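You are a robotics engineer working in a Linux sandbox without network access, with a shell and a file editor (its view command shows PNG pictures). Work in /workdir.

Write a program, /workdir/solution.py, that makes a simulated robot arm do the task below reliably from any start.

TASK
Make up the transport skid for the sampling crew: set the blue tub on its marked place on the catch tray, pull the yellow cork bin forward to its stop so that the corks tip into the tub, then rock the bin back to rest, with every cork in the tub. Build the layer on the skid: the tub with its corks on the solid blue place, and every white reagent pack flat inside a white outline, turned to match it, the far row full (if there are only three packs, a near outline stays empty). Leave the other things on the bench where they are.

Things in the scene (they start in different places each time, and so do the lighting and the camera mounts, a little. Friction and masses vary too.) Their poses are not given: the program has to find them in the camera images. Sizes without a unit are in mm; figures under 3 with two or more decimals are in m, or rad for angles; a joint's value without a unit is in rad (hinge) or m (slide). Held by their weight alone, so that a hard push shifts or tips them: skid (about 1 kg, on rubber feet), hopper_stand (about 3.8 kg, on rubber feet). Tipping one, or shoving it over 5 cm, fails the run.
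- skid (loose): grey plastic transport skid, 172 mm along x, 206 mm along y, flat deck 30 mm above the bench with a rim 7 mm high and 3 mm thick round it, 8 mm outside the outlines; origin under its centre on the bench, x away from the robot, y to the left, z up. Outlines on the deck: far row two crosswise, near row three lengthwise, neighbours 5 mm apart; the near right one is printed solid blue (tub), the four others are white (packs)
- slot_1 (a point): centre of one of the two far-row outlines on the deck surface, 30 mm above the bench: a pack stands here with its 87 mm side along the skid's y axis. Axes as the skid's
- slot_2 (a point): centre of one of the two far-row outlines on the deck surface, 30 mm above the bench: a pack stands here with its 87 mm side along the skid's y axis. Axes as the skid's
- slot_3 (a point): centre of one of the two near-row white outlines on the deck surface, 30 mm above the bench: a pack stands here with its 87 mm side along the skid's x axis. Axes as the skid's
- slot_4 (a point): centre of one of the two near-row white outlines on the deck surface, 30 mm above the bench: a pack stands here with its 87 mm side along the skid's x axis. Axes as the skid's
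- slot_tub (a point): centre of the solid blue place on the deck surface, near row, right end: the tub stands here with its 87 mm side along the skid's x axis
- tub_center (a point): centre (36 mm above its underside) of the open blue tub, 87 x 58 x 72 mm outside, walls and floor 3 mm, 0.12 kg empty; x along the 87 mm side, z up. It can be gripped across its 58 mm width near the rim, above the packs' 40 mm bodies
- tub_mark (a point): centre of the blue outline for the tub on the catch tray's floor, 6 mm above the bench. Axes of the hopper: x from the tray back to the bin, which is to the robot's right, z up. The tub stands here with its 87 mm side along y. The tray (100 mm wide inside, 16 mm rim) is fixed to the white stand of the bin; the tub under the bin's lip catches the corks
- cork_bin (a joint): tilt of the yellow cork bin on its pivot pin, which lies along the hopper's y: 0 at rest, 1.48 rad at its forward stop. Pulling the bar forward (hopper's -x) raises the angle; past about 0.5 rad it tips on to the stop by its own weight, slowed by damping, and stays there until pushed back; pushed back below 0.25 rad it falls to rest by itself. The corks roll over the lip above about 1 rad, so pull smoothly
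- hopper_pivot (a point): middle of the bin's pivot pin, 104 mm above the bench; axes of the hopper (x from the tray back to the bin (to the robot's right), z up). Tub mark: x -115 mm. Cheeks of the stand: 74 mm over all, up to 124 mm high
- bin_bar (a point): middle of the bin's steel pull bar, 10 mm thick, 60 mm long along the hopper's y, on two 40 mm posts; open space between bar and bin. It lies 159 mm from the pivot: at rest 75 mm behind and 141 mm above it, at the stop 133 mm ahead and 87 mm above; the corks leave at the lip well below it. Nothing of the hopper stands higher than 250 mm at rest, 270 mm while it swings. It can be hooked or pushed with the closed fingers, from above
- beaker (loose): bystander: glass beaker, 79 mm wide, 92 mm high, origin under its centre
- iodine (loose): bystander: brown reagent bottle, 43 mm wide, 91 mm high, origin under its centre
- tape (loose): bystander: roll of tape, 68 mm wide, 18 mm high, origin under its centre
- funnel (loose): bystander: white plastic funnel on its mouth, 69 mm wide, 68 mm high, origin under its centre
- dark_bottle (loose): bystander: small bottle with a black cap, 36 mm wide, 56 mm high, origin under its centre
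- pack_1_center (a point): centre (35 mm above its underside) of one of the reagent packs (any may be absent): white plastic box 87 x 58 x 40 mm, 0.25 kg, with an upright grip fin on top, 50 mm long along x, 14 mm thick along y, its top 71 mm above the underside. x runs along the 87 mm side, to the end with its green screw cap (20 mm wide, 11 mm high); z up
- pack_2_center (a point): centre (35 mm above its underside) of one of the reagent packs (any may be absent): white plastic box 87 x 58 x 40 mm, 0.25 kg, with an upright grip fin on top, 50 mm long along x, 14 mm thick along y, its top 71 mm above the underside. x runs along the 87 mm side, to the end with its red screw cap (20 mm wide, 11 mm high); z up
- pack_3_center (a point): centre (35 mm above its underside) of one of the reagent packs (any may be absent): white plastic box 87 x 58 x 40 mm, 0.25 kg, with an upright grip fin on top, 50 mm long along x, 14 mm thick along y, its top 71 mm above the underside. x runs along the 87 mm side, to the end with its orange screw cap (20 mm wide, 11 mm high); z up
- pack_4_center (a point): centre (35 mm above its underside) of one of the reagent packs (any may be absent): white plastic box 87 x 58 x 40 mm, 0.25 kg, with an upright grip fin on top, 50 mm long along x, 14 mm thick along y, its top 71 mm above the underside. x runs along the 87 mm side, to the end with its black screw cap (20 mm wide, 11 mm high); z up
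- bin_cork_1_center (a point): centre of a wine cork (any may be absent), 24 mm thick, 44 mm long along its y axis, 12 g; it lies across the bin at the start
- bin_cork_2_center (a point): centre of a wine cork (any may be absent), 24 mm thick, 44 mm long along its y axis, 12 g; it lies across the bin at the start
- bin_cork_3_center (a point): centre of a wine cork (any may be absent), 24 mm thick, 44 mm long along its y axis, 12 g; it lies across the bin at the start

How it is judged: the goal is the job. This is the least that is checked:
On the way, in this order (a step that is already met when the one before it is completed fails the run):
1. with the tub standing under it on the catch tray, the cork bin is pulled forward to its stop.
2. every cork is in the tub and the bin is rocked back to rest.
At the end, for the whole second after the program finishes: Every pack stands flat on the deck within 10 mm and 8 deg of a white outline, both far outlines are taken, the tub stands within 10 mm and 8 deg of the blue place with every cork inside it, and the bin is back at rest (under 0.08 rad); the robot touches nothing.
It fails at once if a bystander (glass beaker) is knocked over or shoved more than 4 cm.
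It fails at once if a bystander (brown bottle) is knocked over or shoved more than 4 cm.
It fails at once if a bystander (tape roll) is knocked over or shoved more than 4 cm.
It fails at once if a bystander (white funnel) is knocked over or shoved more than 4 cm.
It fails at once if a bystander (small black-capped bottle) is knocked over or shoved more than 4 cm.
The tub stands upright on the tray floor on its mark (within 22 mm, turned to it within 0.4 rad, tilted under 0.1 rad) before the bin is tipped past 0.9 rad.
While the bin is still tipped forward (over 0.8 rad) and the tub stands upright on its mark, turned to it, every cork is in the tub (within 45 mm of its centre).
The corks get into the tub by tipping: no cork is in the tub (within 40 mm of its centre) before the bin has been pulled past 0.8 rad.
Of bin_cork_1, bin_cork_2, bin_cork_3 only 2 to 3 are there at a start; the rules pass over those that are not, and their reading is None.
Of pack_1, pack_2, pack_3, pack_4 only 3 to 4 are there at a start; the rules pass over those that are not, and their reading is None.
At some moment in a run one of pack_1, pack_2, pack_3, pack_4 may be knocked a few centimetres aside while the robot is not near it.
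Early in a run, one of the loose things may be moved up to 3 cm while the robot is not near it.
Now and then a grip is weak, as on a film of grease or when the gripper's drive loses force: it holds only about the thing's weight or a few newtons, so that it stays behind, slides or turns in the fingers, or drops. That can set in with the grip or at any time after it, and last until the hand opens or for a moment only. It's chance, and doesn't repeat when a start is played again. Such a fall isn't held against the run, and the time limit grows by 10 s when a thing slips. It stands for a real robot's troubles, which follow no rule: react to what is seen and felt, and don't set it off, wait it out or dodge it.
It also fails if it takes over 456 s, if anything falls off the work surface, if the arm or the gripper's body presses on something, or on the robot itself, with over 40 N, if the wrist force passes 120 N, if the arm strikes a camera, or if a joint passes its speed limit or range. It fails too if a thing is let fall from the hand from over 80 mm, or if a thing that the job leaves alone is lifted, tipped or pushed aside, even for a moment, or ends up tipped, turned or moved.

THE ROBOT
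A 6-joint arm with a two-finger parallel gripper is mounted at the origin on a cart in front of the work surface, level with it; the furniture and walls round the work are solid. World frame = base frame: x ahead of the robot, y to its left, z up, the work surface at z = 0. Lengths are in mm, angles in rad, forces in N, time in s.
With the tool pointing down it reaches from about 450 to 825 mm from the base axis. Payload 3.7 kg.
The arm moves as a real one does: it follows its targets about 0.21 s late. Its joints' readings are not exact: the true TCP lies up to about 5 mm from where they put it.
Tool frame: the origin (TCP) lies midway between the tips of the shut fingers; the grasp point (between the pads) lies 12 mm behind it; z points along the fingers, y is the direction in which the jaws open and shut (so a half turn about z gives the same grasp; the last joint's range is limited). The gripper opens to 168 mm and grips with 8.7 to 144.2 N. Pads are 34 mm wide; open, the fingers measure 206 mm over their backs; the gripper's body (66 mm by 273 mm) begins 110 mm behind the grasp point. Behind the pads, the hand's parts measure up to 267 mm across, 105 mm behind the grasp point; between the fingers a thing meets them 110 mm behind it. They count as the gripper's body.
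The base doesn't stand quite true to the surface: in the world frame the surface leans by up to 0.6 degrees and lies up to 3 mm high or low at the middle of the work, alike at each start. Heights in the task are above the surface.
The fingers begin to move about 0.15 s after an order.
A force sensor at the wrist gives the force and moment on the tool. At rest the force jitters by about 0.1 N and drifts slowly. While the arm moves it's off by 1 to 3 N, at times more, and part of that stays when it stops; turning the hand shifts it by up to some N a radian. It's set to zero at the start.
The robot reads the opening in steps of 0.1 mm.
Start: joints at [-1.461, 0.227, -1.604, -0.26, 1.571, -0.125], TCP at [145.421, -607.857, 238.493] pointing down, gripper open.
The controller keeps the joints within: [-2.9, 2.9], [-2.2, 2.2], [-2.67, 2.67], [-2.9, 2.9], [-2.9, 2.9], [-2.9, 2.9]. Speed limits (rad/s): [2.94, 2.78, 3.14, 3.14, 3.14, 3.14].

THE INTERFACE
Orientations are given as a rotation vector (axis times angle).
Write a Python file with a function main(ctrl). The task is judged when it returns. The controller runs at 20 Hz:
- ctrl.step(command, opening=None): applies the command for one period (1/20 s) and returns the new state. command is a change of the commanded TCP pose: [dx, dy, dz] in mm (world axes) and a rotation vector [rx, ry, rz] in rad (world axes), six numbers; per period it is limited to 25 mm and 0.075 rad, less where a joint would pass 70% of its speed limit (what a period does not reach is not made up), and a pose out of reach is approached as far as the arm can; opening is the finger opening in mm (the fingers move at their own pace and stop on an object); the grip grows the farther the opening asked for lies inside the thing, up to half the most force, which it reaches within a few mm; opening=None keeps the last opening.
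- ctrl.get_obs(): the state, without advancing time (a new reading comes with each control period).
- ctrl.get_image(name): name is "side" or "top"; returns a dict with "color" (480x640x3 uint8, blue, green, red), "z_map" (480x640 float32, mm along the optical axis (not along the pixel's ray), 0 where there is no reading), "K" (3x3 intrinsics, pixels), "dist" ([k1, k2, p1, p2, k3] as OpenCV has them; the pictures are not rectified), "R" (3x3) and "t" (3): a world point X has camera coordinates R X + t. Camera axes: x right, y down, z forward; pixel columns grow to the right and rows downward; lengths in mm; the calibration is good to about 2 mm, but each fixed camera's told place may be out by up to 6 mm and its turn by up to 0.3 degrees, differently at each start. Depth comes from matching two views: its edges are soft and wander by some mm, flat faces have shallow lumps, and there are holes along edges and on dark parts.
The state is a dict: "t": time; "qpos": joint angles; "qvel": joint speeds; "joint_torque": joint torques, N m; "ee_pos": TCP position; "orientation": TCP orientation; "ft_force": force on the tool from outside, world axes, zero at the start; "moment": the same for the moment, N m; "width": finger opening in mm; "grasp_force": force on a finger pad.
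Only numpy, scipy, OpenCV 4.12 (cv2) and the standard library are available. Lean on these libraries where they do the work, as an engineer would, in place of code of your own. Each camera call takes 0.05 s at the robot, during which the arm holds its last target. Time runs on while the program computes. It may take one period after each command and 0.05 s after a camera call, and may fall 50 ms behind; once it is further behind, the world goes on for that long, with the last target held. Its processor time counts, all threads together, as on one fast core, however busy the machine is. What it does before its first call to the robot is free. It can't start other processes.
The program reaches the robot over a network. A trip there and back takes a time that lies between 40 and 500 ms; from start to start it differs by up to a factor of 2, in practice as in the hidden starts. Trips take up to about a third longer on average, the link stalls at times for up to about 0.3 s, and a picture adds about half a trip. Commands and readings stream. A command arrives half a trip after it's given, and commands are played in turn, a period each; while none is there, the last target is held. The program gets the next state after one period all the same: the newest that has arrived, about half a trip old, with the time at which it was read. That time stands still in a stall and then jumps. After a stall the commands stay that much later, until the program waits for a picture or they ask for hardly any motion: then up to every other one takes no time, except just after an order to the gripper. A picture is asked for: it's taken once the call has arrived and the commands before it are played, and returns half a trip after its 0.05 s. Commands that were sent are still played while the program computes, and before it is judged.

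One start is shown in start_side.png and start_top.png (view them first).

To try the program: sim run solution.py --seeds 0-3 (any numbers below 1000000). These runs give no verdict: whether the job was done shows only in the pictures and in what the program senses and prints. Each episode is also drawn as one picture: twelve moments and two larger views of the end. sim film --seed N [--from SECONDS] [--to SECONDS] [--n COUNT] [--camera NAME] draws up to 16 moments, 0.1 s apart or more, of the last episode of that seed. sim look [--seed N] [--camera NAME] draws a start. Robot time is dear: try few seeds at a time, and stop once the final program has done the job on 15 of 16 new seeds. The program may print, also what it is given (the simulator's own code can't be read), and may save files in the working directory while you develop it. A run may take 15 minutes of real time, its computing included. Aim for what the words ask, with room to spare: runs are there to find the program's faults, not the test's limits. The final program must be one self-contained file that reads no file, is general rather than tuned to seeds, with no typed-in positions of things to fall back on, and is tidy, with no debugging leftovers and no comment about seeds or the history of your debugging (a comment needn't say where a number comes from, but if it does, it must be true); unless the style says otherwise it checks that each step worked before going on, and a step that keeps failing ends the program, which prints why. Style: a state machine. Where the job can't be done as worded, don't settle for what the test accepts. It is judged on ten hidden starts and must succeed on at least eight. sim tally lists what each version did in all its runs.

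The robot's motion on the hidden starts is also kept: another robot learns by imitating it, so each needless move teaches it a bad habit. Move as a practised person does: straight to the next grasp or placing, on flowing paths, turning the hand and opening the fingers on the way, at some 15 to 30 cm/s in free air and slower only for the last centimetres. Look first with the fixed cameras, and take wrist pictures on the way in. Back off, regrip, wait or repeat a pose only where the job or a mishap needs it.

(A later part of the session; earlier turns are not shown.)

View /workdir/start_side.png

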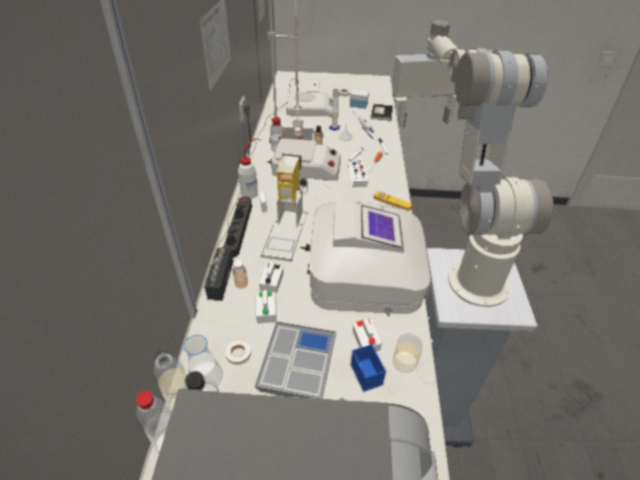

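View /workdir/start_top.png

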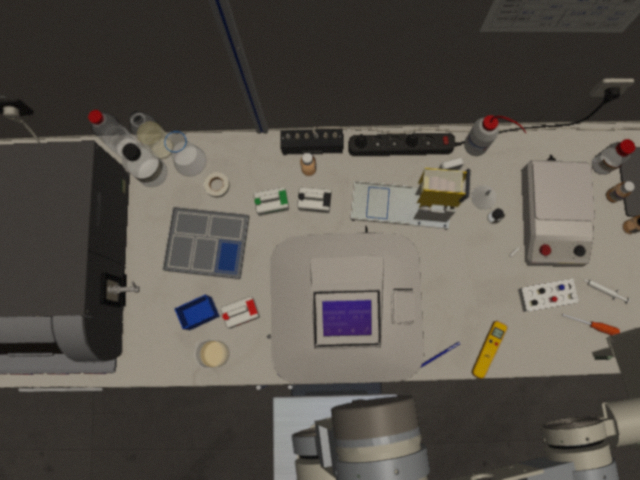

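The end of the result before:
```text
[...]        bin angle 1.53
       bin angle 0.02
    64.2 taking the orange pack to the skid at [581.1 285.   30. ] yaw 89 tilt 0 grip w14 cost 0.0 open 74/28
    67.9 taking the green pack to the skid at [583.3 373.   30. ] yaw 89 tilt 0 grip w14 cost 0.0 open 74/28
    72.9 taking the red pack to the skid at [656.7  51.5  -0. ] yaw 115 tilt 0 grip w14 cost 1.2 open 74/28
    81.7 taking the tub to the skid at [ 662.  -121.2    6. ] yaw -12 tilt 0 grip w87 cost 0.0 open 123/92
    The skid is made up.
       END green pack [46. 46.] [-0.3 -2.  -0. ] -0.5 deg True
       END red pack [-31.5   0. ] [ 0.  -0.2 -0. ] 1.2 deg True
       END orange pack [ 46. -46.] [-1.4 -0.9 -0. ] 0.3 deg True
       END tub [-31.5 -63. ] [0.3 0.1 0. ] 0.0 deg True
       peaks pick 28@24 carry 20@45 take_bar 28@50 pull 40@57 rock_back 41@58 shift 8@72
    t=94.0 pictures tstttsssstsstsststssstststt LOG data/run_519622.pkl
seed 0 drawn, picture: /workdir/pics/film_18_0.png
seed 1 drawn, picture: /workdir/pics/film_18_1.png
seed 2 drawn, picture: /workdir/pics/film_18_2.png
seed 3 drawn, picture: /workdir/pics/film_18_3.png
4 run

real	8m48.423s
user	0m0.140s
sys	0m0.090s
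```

```bash
cd /workdir; cat > ev.py <<'E'
import pickle,sys,numpy as np
np.set_printoptions(precision=1,suppress=True,linewidth=200)
for s in sys.argv[1:]:
    ev=pickle.load(open(f'data/r{s}.pkl','rb'));run=[];st=None
    for e in ev:
        if e[0]=='state' and e[1]!='choose': st=e[1]
        if e[0] in('step','obs'):
            o=e[1]
            if np.linalg.norm(o['ft_force'])>7: run.append((np.linalg.norm(o['ft_force']),o['t'],st,o))
            elif run:
                f,t,x,o=max(run,key=lambda r:r[0]);print(s,'%.1f-%.1f'%(run[0][1],run[-1][1]),x,o['ee_pos'],o['ft_force'],'w %.1f g %.0f'%(o['width'],o['grasp_force']));run=[]
E
python3 ev.py 0 1 2 3; for s in 0 2; do python3 replay.py $s | grep '|' | sed 's/taking the//; s/hop[^|]*|//' | cut -c1-230; done; python3 replay.py 1 red| grep '|' | sed 's/taking the//; s/hop[^|]*|//' | cut -c1-230 | head -16
```

View /workdir/pics/a.png

```text
0 7.1-7.7 carry [ 528.1 -328.7   47.9] [-5.1  1.6  7.3] w 86.7 g 72
0 16.0-16.6 pull [ 644.2 -302.9  234.6] [-7.8  3.4  8.2] w 68.9 g 37
0 17.7-17.7 pull [ 651.3 -214.4  252.9] [-5.1 -1.4  5.3] w 68.9 g 38
0 17.9-17.9 pull [ 654.1 -182.1  246.8] [-4.   0.6  5.8] w 68.9 g 40
0 18.8-20.7 rock_back [662.  -96.3 184.6] [-14.9  -0.7  30.9] w 69.1 g 47
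0 21.0-21.5 rock_back [ 647.8 -254.   251.2] [-1.3  0.8 10.6] w 68.9 g 37
0 27.9-28.4 carry [684.9 166.3  47.4] [-4.1 -0.5  6.1] w 13.7 g 72
0 35.4-36.0 carry [369.2 243.6  47.4] [-8.6 -5.1 16.2] w 13.7 g 72
0 40.2-40.3 pick [590.9 264.9  79.5] [-15.8  -4.1  27.3] w 13.9 g 23
0 43.2-43.9 carry [376.  351.6  47.3] [-5.5 -3.3 10.6] w 13.7 g 72
0 47.8-48.0 pick [521.8 324.3  78.4] [-18.8  -8.5  30.4] w 13.9 g 22
0 60.1-61.4 shift [593.1 361.8  76.9] [-1.7 -1.2  7.5] w 13.7 g 72
0 66.8-67.3 shift [516.1 324.   76.3] [-4.3 -3.1  5.9] w 13.7 g 72
1 15.7-15.8 pick [587.6 385.8  88.4] [-8.3 -6.2 17.8] w 49.8 g 26
1 19.6-20.5 pick [672.7  60.8  53.6] [-4.   0.1  7.3] w 13.7 g 72
1 23.5-23.5 pick [679.6  70.2  51. ] [-5.2 -0.5  7.8] w 38.0 g 5
1 24.4-25.1 pick [680.4  70.5  46.8] [-3.8 -0.   6.4] w 13.7 g 72
1 33.3-34.1 carry [668.1 154.6  50.8] [-4.5  0.6  7.6] w 86.7 g 72
1 41.5-42.2 pull [ 628.3 -317.   235.4] [-8.5  6.4  8. ] w 68.8 g 36
1 43.8-43.8 pull [ 652.6 -159.5  230.5] [ 7.  -2.4 -0.2] w 68.9 g 41
1 43.9-43.9 pull [ 654.1 -150.7  224.8] [ 6.9 -2.8  0.2] w 68.9 g 42
1 44.0-44.2 pull [ 656.7 -133.5  210.7] [ 7.3 -1.9 -0.2] w 69.1 g 44
1 44.3-46.4 rock_back [ 661.  -111.9  185.5] [-15.9   1.   31.1] w 69.1 g 47
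1 46.7-47.2 rock_back [ 636.4 -261.8  253.5] [-4.   3.8 12.6] w 68.8 g 36
1 54.2-54.2 shift [605.7 285.2  76.7] [-3.4  0.3  6.2] w 13.7 g 72
1 54.3-54.4 shift [605.7 285.2  76.7] [-3.4  0.3  6.3] w 13.7 g 72
1 54.6-54.8 shift [605.7 285.2  76.7] [-3.5  0.2  6.2] w 13.7 g 72
1 59.2-59.9 carry [365.1 245.2  46.3] [-8.2 -2.7 13.4] w 13.7 g 72
1 64.1-64.2 pick [509.  390.8  78.5] [-10.4  -4.5  16.8] w 13.9 g 22
1 71.6-72.4 carry [339.  385.4  46.4] [-5.7 -3.  10.4] w 13.7 g 72
1 76.8-76.9 pick [519.1 328.5  77.8] [-11.7  -3.   19. ] w 13.9 g 22
1 81.0-82.5 carry [ 660.1 -121.9   55.5] [-4.1  2.7  6.2] w 86.7 g 72
2 7.2-7.9 carry [ 517.  -314.2   53.5] [-2.4  0.2  7.2] w 13.7 g 72
2 17.4-18.0 carry [675.   43.8  53.5] [-4.6 -0.   6.7] w 13.7 g 72
2 26.3-26.9 carry [682.7 167.8  51.4] [-4.3 -0.3  6.4] w 86.7 g 72
2 34.3-35.0 pull [ 627.6 -306.3  235.7] [-8.   4.1  8.6] w 68.8 g 35
2 37.6-39.0 rock_back [ 677.1 -105.   185.5] [-15.9  -0.7  27.7] w 69.1 g 47
2 39.2-39.2 rock_back [ 654.8 -192.6  248.7] [-0.3  5.9  7.5] w 68.9 g 37
2 39.4-39.8 rock_back [ 641.2 -248.   253.6] [-1.2  1.3 10.2] w 68.9 g 36
2 46.7-47.3 carry [375.5 243.5  46.6] [-4.4 -1.8  6.4] w 13.7 g 72
2 51.7-51.9 pick [524.5 385.6  78.9] [-7. -4. 12.] w 13.9 g 21
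2 55.0-56.2 pick [368.3 347.1  47.1] [-3.7 -2.9  7.8] w 13.7 g 72
2 58.1-59.4 carry [514.7 323.5 117.9] [-15.9  -6.7  29.4] w 13.7 g 72
2 63.4-63.4 pick [380.5 319.9  47.1] [-13.4  -7.7  19.3] w 13.9 g 22
2 66.5-67.7 shift [592.  366.4  84.1] [-4.3 -2.2  6.7] w 13.7 g 72
2 72.8-73.5 shift [519.8 389.5  77.1] [-3.6 -2.   6.2] w 13.7 g 72
2 77.7-78.9 pick [381.6 320.8  46.6] [-4.5 -3.   9.2] w 13.7 g 72
2 82.5-82.5 pick [515.  323.4  78. ] [-4.9 -2.   8.1] w 13.9 g 22
3 18.2-19.0 carry [368.8 347.8  47.1] [-5.2 -4.4  9.9] w 13.7 g 72
3 23.5-23.5 pick [589.4 270.5  78.6] [-15.1  -5.6  18.3] w 13.9 g 24
3 23.6-23.7 pick [590.5 271.   78.5] [-16.6  -7.2  21.1] w 13.9 g 22
3 44.0-44.7 carry [360.5 236.   56.5] [-10.4  -3.4  16.6] w 86.7 g 72
3 50.1-50.3 take_bar [ 662.7 -123.1   63.7] [-16.1   3.1  22.4] w 86.9 g 20
3 55.0-55.0 pull [ 629.  -269.4  252.3] [-4.  -2.9  5. ] w 68.8 g 35
3 55.2-55.2 pull [ 634.4 -245.4  254.8] [-4.2 -2.   6.8] w 68.8 g 36
3 55.3-55.5 pull [ 640.8 -216.1  252.8] [-4.8  0.3  6. ] w 68.9 g 37
3 57.0-58.5 rock_back [ 664.8 -112.5  185.8] [-25.5   1.9  32.4] w 69.1 g 46
3 58.7-58.8 rock_back [ 642.8 -201.   250.4] [ 7.2  0.7 -3.9] w 68.9 g 36
3 59.0-59.2 rock_back [ 627.9 -271.   252.9] [ 8.2 -1.2  4.6] w 68.8 g 34
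3 66.2-67.0 shift [583.1 285.3  76.8] [-3.4 -2.2  6.3] w 13.7 g 72
3 70.7-72.2 pick [585.5 373.5  77.5] [-3.6 -3.   6.9] w 13.7 g 72
3 73.4-73.4 pick [586.7 363.2  77.5] [-4.5 -2.8  6.5] w 13.9 g 21
3 77.1-77.1 carry [659.2  50.9  56.6] [-3.9 -0.5  5.8] w 13.7 g 72
3 77.2-77.2 carry [659.2  50.9  56.6] [-3.9 -0.6  5.9] w 13.7 g 72
3 77.4-77.5 carry [659.2  50.9  56.6] [-3.8 -0.7  5.9] w 13.7 g 72
3 77.5-77.5 carry [659.2  50.9  56.6] [-3.8 -0.7  5.8] w 13.7 g 72
3 77.8-77.8 carry [659.2  50.9  56.6] [-3.9 -0.7  5.8] w 13.7 g 72
4.1  tub to the tray ['top'] ski* 551.7 318.0 -10.1 |  tub* 527.7 -328.2 83.4 | gre* 682.9 166.0 98.7 | red* 375.5 349.2 102.4 | bla* 367.0 240.0 79.6
7.1  tub to the tray ['side'] ski* 552.7 317.8 -10.1 |  tub? 527.7 -328.2 83.4 | gre* 683.3 166.1 99.0 | red* 375.1 349.6 102.3 | bla* 367.9 241.3 80.0
11.2  tub to the tray ['side'] ski* 553.3 317.9 -10.1 |  tub? 661.3 -105.5 -4.8 | gre* 683.9 166.1 99.1 | red* 375.6 349.9 102.4 | bla* 368.4 241.8 80.3
16.0 tipping the bin ['top'] ski* 553.6 318.4 -10.1 |  tub* 660.0 -106.2 -5.5 | gre* 684.6 166.3 98.7 | red* 377.3 349.7 102.4 | bla* 368.8 240.5 79.6
19.3 tipping the bin ['side'] ski* 553.2 318.0 -10.2 |  tub? 660.0 -106.2 -5.5 | gre* 683.9 166.2 98.7 | red* 375.6 350.1 102.1 | bla* 368.5 241.6 79.4
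22.1 tipping the bin ['top'] ski* 553.5 318.5 -10.1 |  tub* 660.7 -106.6 -5.5 | gre* 684.5 166.3 98.6 | red* 377.2 349.8 102.4 | bla* 368.7 240.6 79.7
25.9  green pack to the skid ['side'] ski* 552.7 319.2 -10.1 |  tub? 660.7 -106.6 -5.5 | gre* 683.4 167.5 98.7 | red* 375.1 351.1 102.1 | bla* 368.0 242.8 79.4
27.9  green pack to the skid ['side'] ski* 552.6 319.2 -10.1 |  tub? 660.7 -106.6 -5.5 | gre? 683.4 167.5 98.7 | red* 374.9 351.2 102.2 | bla* 367.9 242.9 79.5
30.8  green pack to the skid ['side'] ski* 552.0 319.0 -10.2 |  tub? 660.7 -106.6 -5.5 | gre? 606.0 356.4 79.9 | red* 374.6 351.0 102.2 | bla* 367.6 242.8 79.5
35.4  black pack to the skid ['side'] ski* 552.3 318.7 -10.2 |  tub* 660.7 -106.6 -5.5 | gre* 605.5 356.5 80.8 | red* 374.9 350.9 102.2 | bla? 367.6 242.8 79.5
38.9  black pack to the skid ['side'] ski* 552.2 318.5 -10.2 |  tub? 660.7 -106.6 -5.5 | gre* 605.4 356.4 80.9 | red* 374.9 350.6 102.2 | bla? 589.5 265.3 79.8
43.2  red pack to the skid ['side'] ski* 552.2 318.5 -10.2 |  tub* 660.7 -106.6 -5.5 | gre* 605.7 356.0 80.9 | red? 374.9 350.6 102.2 | bla* 590.1 263.9 80.8
46.6  red pack to the skid ['top'] ski? 552.2 318.5 -10.2 |  tub* 660.2 -107.0 -5.5 | gre? 605.7 356.0 80.9 | red? 521.2 324.1 169.8 | bla? 590.1 263.9 80.8
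51.9  tub to the skid ['side'] ski* 552.2 318.5 -10.2 |  tub? 660.2 -107.0 -5.5 | gre* 592.2 361.5 87.0 | red* 515.5 323.7 172.5 | bla* 590.2 263.3 80.9
56.0  tub to the skid ['side'] ski* 552.2 318.5 -10.2 |  tub? 509.6 259.6 -10.2 | gre* 592.2 361.6 87.0 | red* 515.5 323.7 172.5 | bla* 590.2 263.3 80.9
60.6  green pack to the skid ['side', 'top'] ski* 552.2 318.5 -10.2 |  tub? 509.6 259.6 -10.2 | gre? 592.2 361.6 87.0 | red* 515.5 323.7 172.5 | bla* 590.1 262.5 80.0
66.5  red pack to the skid ['side'] ski* 552.2 318.5 -10.2 |  tub? 509.6 259.6 -10.2 | gre* 605.7 355.6 79.8 | red? 515.5 323.7 172.5 | bla? 590.1 262.5 80.0
70.9 checking the layer ['top'] ski* 552.2 318.5 -10.2 |  tub* 510.2 259.4 -9.3 | gre* 605.7 354.3 79.6 | red* 521.7 324.4 170.6 | bla* 589.9 262.3 80.1
4.6  black pack to the skid ['top'] ski* 544.8 318.9 -8.5 |  tub* 681.3 169.1 114.1 | gre* 373.8 242.4 67.4 | red* 368.5 346.2 109.6 | ora* 673.8 44.5 95.7 | bla* 516.4 -311.9 96.6
7.2  black pack to the skid ['top'] ski* 544.8 319.2 -8.5 |  tub* 681.4 169.4 114.2 | gre* 373.8 242.5 67.4 | red* 368.5 346.4 109.5 | ora* 673.8 44.7 95.7 | bla? 516.4 -311.9 96.6
12.4  black pack to the skid ['top'] ski? 544.8 319.2 -8.5 |  tub* 681.1 169.5 114.1 | gre? 373.8 242.5 67.4 | red* 368.0 346.4 109.6 | ora* 673.3 44.8 95.6 | bla? 597.1 357.9 81.5
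17.4  orange pack to the skid ['side'] ski* 544.6 318.9 -8.6 |  tub* 681.1 169.5 114.1 | gre* 373.7 243.7 68.0 | red* 366.6 346.6 108.8 | ora? 673.3 44.8 95.6 | bla* 596.9 357.0 82.8
20.8  orange pack to the skid ['top'] ski? 544.6 318.9 -8.6 |  tub* 681.5 169.2 114.1 | gre? 373.7 243.7 68.0 | red* 368.8 346.1 109.7 | ora? 583.2 266.0 81.4 | bla? 596.9 357.0 82.8
26.3  tub to the tray ['top'] ski* 545.3 319.0 -8.3 |  tub? 681.5 169.2 114.1 | gre* 374.1 242.6 67.4 | red* 368.6 346.1 109.6 | ora* 583.2 266.0 81.4 | bla* 597.4 355.9 81.9
29.5  tub to the tray ['side'] ski* 545.1 318.7 -8.5 |  tub? 674.5 -113.2 166.3 | gre* 374.1 243.4 67.9 | red* 367.0 346.4 108.9 | ora* 583.7 264.9 82.8 | bla* 597.3 356.2 82.5
34.3 tipping the bin ['top'] ski* 545.3 319.2 -8.1 |  tub* 674.6 -113.1 166.5 | gre* 374.1 242.6 67.2 | red* 368.6 346.2 109.5 | ora* 583.9 263.8 81.7 | bla* 597.5 355.8 81.8
37.6 tipping the bin ['side'] ski* 545.0 318.7 -8.6 |  tub? 674.6 -113.1 166.5 | gre* 374.1 243.3 67.9 | red* 367.0 346.4 108.9 | ora* 583.6 264.3 82.5 | bla* 597.3 356.1 82.4
40.4 tipping the bin ['top'] ski* 545.3 319.0 -8.2 |  tub* 675.0 -113.3 166.6 | gre* 374.1 242.5 67.3 | red* 368.6 346.1 109.6 | ora* 583.8 263.8 81.6 | bla* 597.4 355.8 82.0
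44.8  green pack to the skid ['side'] ski* 545.3 318.8 -8.6 |  tub* 675.0 -113.3 166.6 | gre* 374.2 243.7 67.7 | red* 367.2 346.7 108.9 | ora* 583.8 264.5 82.4 | bla* 597.5 356.3 82.4
46.7  green pack to the skid ['side'] ski* 545.2 318.8 -8.6 |  tub* 675.0 -113.3 166.6 | gre? 374.2 243.7 67.7 | red* 367.1 346.8 109.0 | ora* 583.7 264.6 82.5 | bla* 597.4 356.4 82.5
50.4  green pack to the skid ['side'] ski? 545.2 318.8 -8.6 |  tub* 675.0 -113.3 166.6 | gre? 523.5 385.9 -8.6 | red* 367.0 346.6 108.7 | ora? 583.7 264.6 82.5 | bla? 597.4 356.4 82.5
55.5  red pack to the skid ['side', 'top'] ski* 545.2 318.8 -8.6 |  tub* 675.0 -113.3 166.6 | gre* 523.0 387.4 -7.3 | red? 367.0 346.6 108.7 | ora* 583.6 264.4 82.6 | bla* 597.2 356.2 82.7
58.6  red pack to the skid ['top'] ski? 545.2 318.8 -8.6 |  tub* 675.3 -113.9 166.6 | gre? 523.0 387.4 -7.3 | red? 514.0 323.6 171.4 | ora? 583.6 264.4 82.6 | bla? 597.2 356.2 82.7
62.0  red pack to the skid ['side'] ski* 545.2 318.8 -8.6 |  tub* 675.3 -113.9 166.6 | gre* 519.1 389.7 -4.3 | red? 380.0 320.0 135.0 | ora* 583.8 263.8 82.5 | bla* 591.3 366.8 85.0
67.0  black pack to the skid ['side', 'top'] ski? 545.2 318.8 -8.6 |  tub* 675.3 -113.9 166.6 | gre* 518.9 389.8 -4.3 | red* 380.5 320.3 132.8 | ora* 584.1 263.3 81.6 | bla? 591.3 366.8 85.0
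72.8  green pack to the skid ['side'] ski? 545.2 318.8 -8.6 |  tub* 675.3 -113.9 166.6 | gre? 518.9 389.8 -4.3 | red* 380.5 320.4 132.6 | ora? 584.1 263.3 81.6 | bla? 597.5 357.4 81.4
78.3  red pack to the skid ['side', 'top'] ski* 545.2 318.8 -8.6 |  tub* 675.3 -113.9 166.6 | gre* 523.9 386.9 -7.0 | red? 380.5 320.4 132.6 | ora* 583.7 263.9 82.4 | bla* 597.7 357.3 82.5
81.1  red pack to the skid ['top'] ski? 545.2 318.8 -8.6 |  tub* 675.2 -114.0 166.6 | gre? 523.9 386.9 -7.0 | red? 514.0 323.6 171.4 | ora? 583.7 263.9 82.4 | bla? 597.7 357.3 82.5
86.5  tub to the skid ['side'] ski* 545.2 318.8 -8.6 |  tub? 675.2 -114.0 166.6 | gre* 524.2 386.2 -7.3 | red* 514.0 323.6 171.4 | ora* 583.7 263.9 82.4 | bla* 597.9 357.3 82.6
90.4  tub to the skid ['top'] ski? 545.2 318.8 -8.6 |  tub? 504.5 261.3 171.4 | gre? 524.2 386.2 -7.3 | red? 514.0 323.6 171.4 | ora? 583.7 263.9 82.4 | bla? 597.9 357.3 82.6
94.1 checking the layer ['top'] ski? 545.2 318.8 -8.6 |  tub* 505.6 260.4 171.4 | gre* 524.7 386.4 -8.1 | red* 515.6 323.9 171.7 | ora* 584.0 263.0 82.0 | bla* 598.3 356.6 81.5
4.8  black pack to the skid ['top'] ski* 548.5 334.5 9.2 |  tub* 665.3 156.0 103.0 | gre* 363.4 245.5 116.5 | red* 671.2 62.4 105.8 | ora* 367.2 341.0 91.0 | bla* 523.3 -334.6 110.2
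8.8  black pack to the skid ['side'] ski* 549.7 334.2 9.1 |  tub* 665.3 156.0 103.0 | gre* 363.1 245.2 116.0 | red* 670.8 64.9 101.7 | ora* 367.6 340.6 91.1 | bla? 523.3 -334.6 110.2
14.2  black pack to the skid ['top'] ski? 549.7 334.2 9.1 |  tub* 667.1 155.3 102.9 | gre? 363.1 245.2 116.0 | red* 672.8 61.5 105.8 | ora? 367.6 340.6 91.1 | bla? 587.9 386.9 99.1
19.6  red pack to the skid ['side'] ski* 550.7 333.7 9.1 |  tub* 667.1 155.3 102.9 | gre* 364.0 244.7 116.1 | red? 672.8 61.5 105.8 | ora* 368.5 340.4 91.2 | bla* 587.6 385.7 99.8
21.2  red pack to the skid ['side'] ski* 550.8 333.9 9.1 |  tub* 667.1 155.3 102.9 | gre* 364.0 244.9 116.0 | red* 679.6 71.0 93.8 | ora* 368.6 340.4 91.0 | bla* 587.6 385.8 99.9
24.4  red pack to the skid ['side'] ski* 550.9 334.0 9.1 |  tub* 667.1 155.3 102.9 | gre* 364.1 245.1 116.0 | red? 679.6 71.0 93.8 | ora* 368.7 340.6 91.1 | bla* 587.7 385.9 99.9
28.1  red pack to the skid ['top'] ski? 550.9 334.0 9.1 |  tub* 667.6 155.4 103.0 | gre? 364.1 245.1 116.0 | red? 603.6 295.9 99.1 | ora* 368.7 340.6 91.1 | bla? 587.7 385.9 99.9
33.3  tub to the tray ['top'] ski* 550.8 333.7 9.2 |  tub? 667.6 155.4 103.0 | gre* 365.5 245.1 116.5 | red* 606.0 285.4 98.7 | ora* 369.5 340.4 90.9 | bla* 588.6 385.5 99.0
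36.7  tub to the tray ['side'] ski* 550.8 333.7 9.2 |  tub? 659.4 -121.8 171.1 | gre* 364.5 244.9 115.9 | red* 605.5 285.8 98.9 | ora* 369.1 340.3 90.9 | bla* 588.1 385.7 99.7
41.5 tipping the bin ['top'] ski* 550.6 333.7 9.2 |  tub* 659.5 -121.1 171.1 | gre* 365.4 245.0 116.4 | red* 605.9 285.2 98.7 | ora* 369.3 340.3 90.8 | bla* 588.4 385.6 99.1
45.0 tipping the bin ['side'] ski* 550.6 333.7 9.2 |  tub? 659.5 -121.1 171.1 | gre* 364.6 244.5 116.3 | red* 605.5 285.6 98.9 | ora* 338.8 383.9 92.2 | bla* 588.1 386.0 99.6
47.8 tipping the bin ['top'] ski* 550.6 333.6 9.2 |  tub* 659.7 -121.0 171.4 | gre* 365.4 244.9 116.5 | red* 605.9 285.0 98.8 | ora* 339.1 383.5 91.9 | bla* 588.4 385.5 99.0
52.1  red pack to the skid ['side'] ski* 550.6 333.6 9.2 |  tub? 659.7 -121.0 171.4 | gre* 364.1 244.6 116.2 | red* 605.0 285.7 99.0 | ora* 338.4 384.1 92.2 | bla* 587.7 385.9 99.5
54.1  red pack to the skid ['side'] ski* 550.6 333.6 9.2 |  tub? 659.7 -121.0 171.4 | gre* 364.0 244.7 116.3 | red? 605.0 285.7 99.0 | ora* 338.2 384.3 92.2 | bla* 587.4 386.2 99.8
59.2  green pack to the skid ['side'] ski* 550.6 333.6 9.2 |  tub* 659.7 -121.0 171.4 | gre? 364.0 244.7 116.3 | red* 603.3 295.7 99.2 | ora* 338.2 384.3 92.2 | bla* 587.4 385.8 99.8
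62.7  green pack to the skid ['side'] ski? 550.6 333.6 9.2 |  tub* 659.7 -121.0 171.4 | gre? 508.4 390.6 -170.8 | red* 603.3 295.6 99.3 | ora* 338.2 384.2 92.1 | bla* 587.4 385.9 99.7
```

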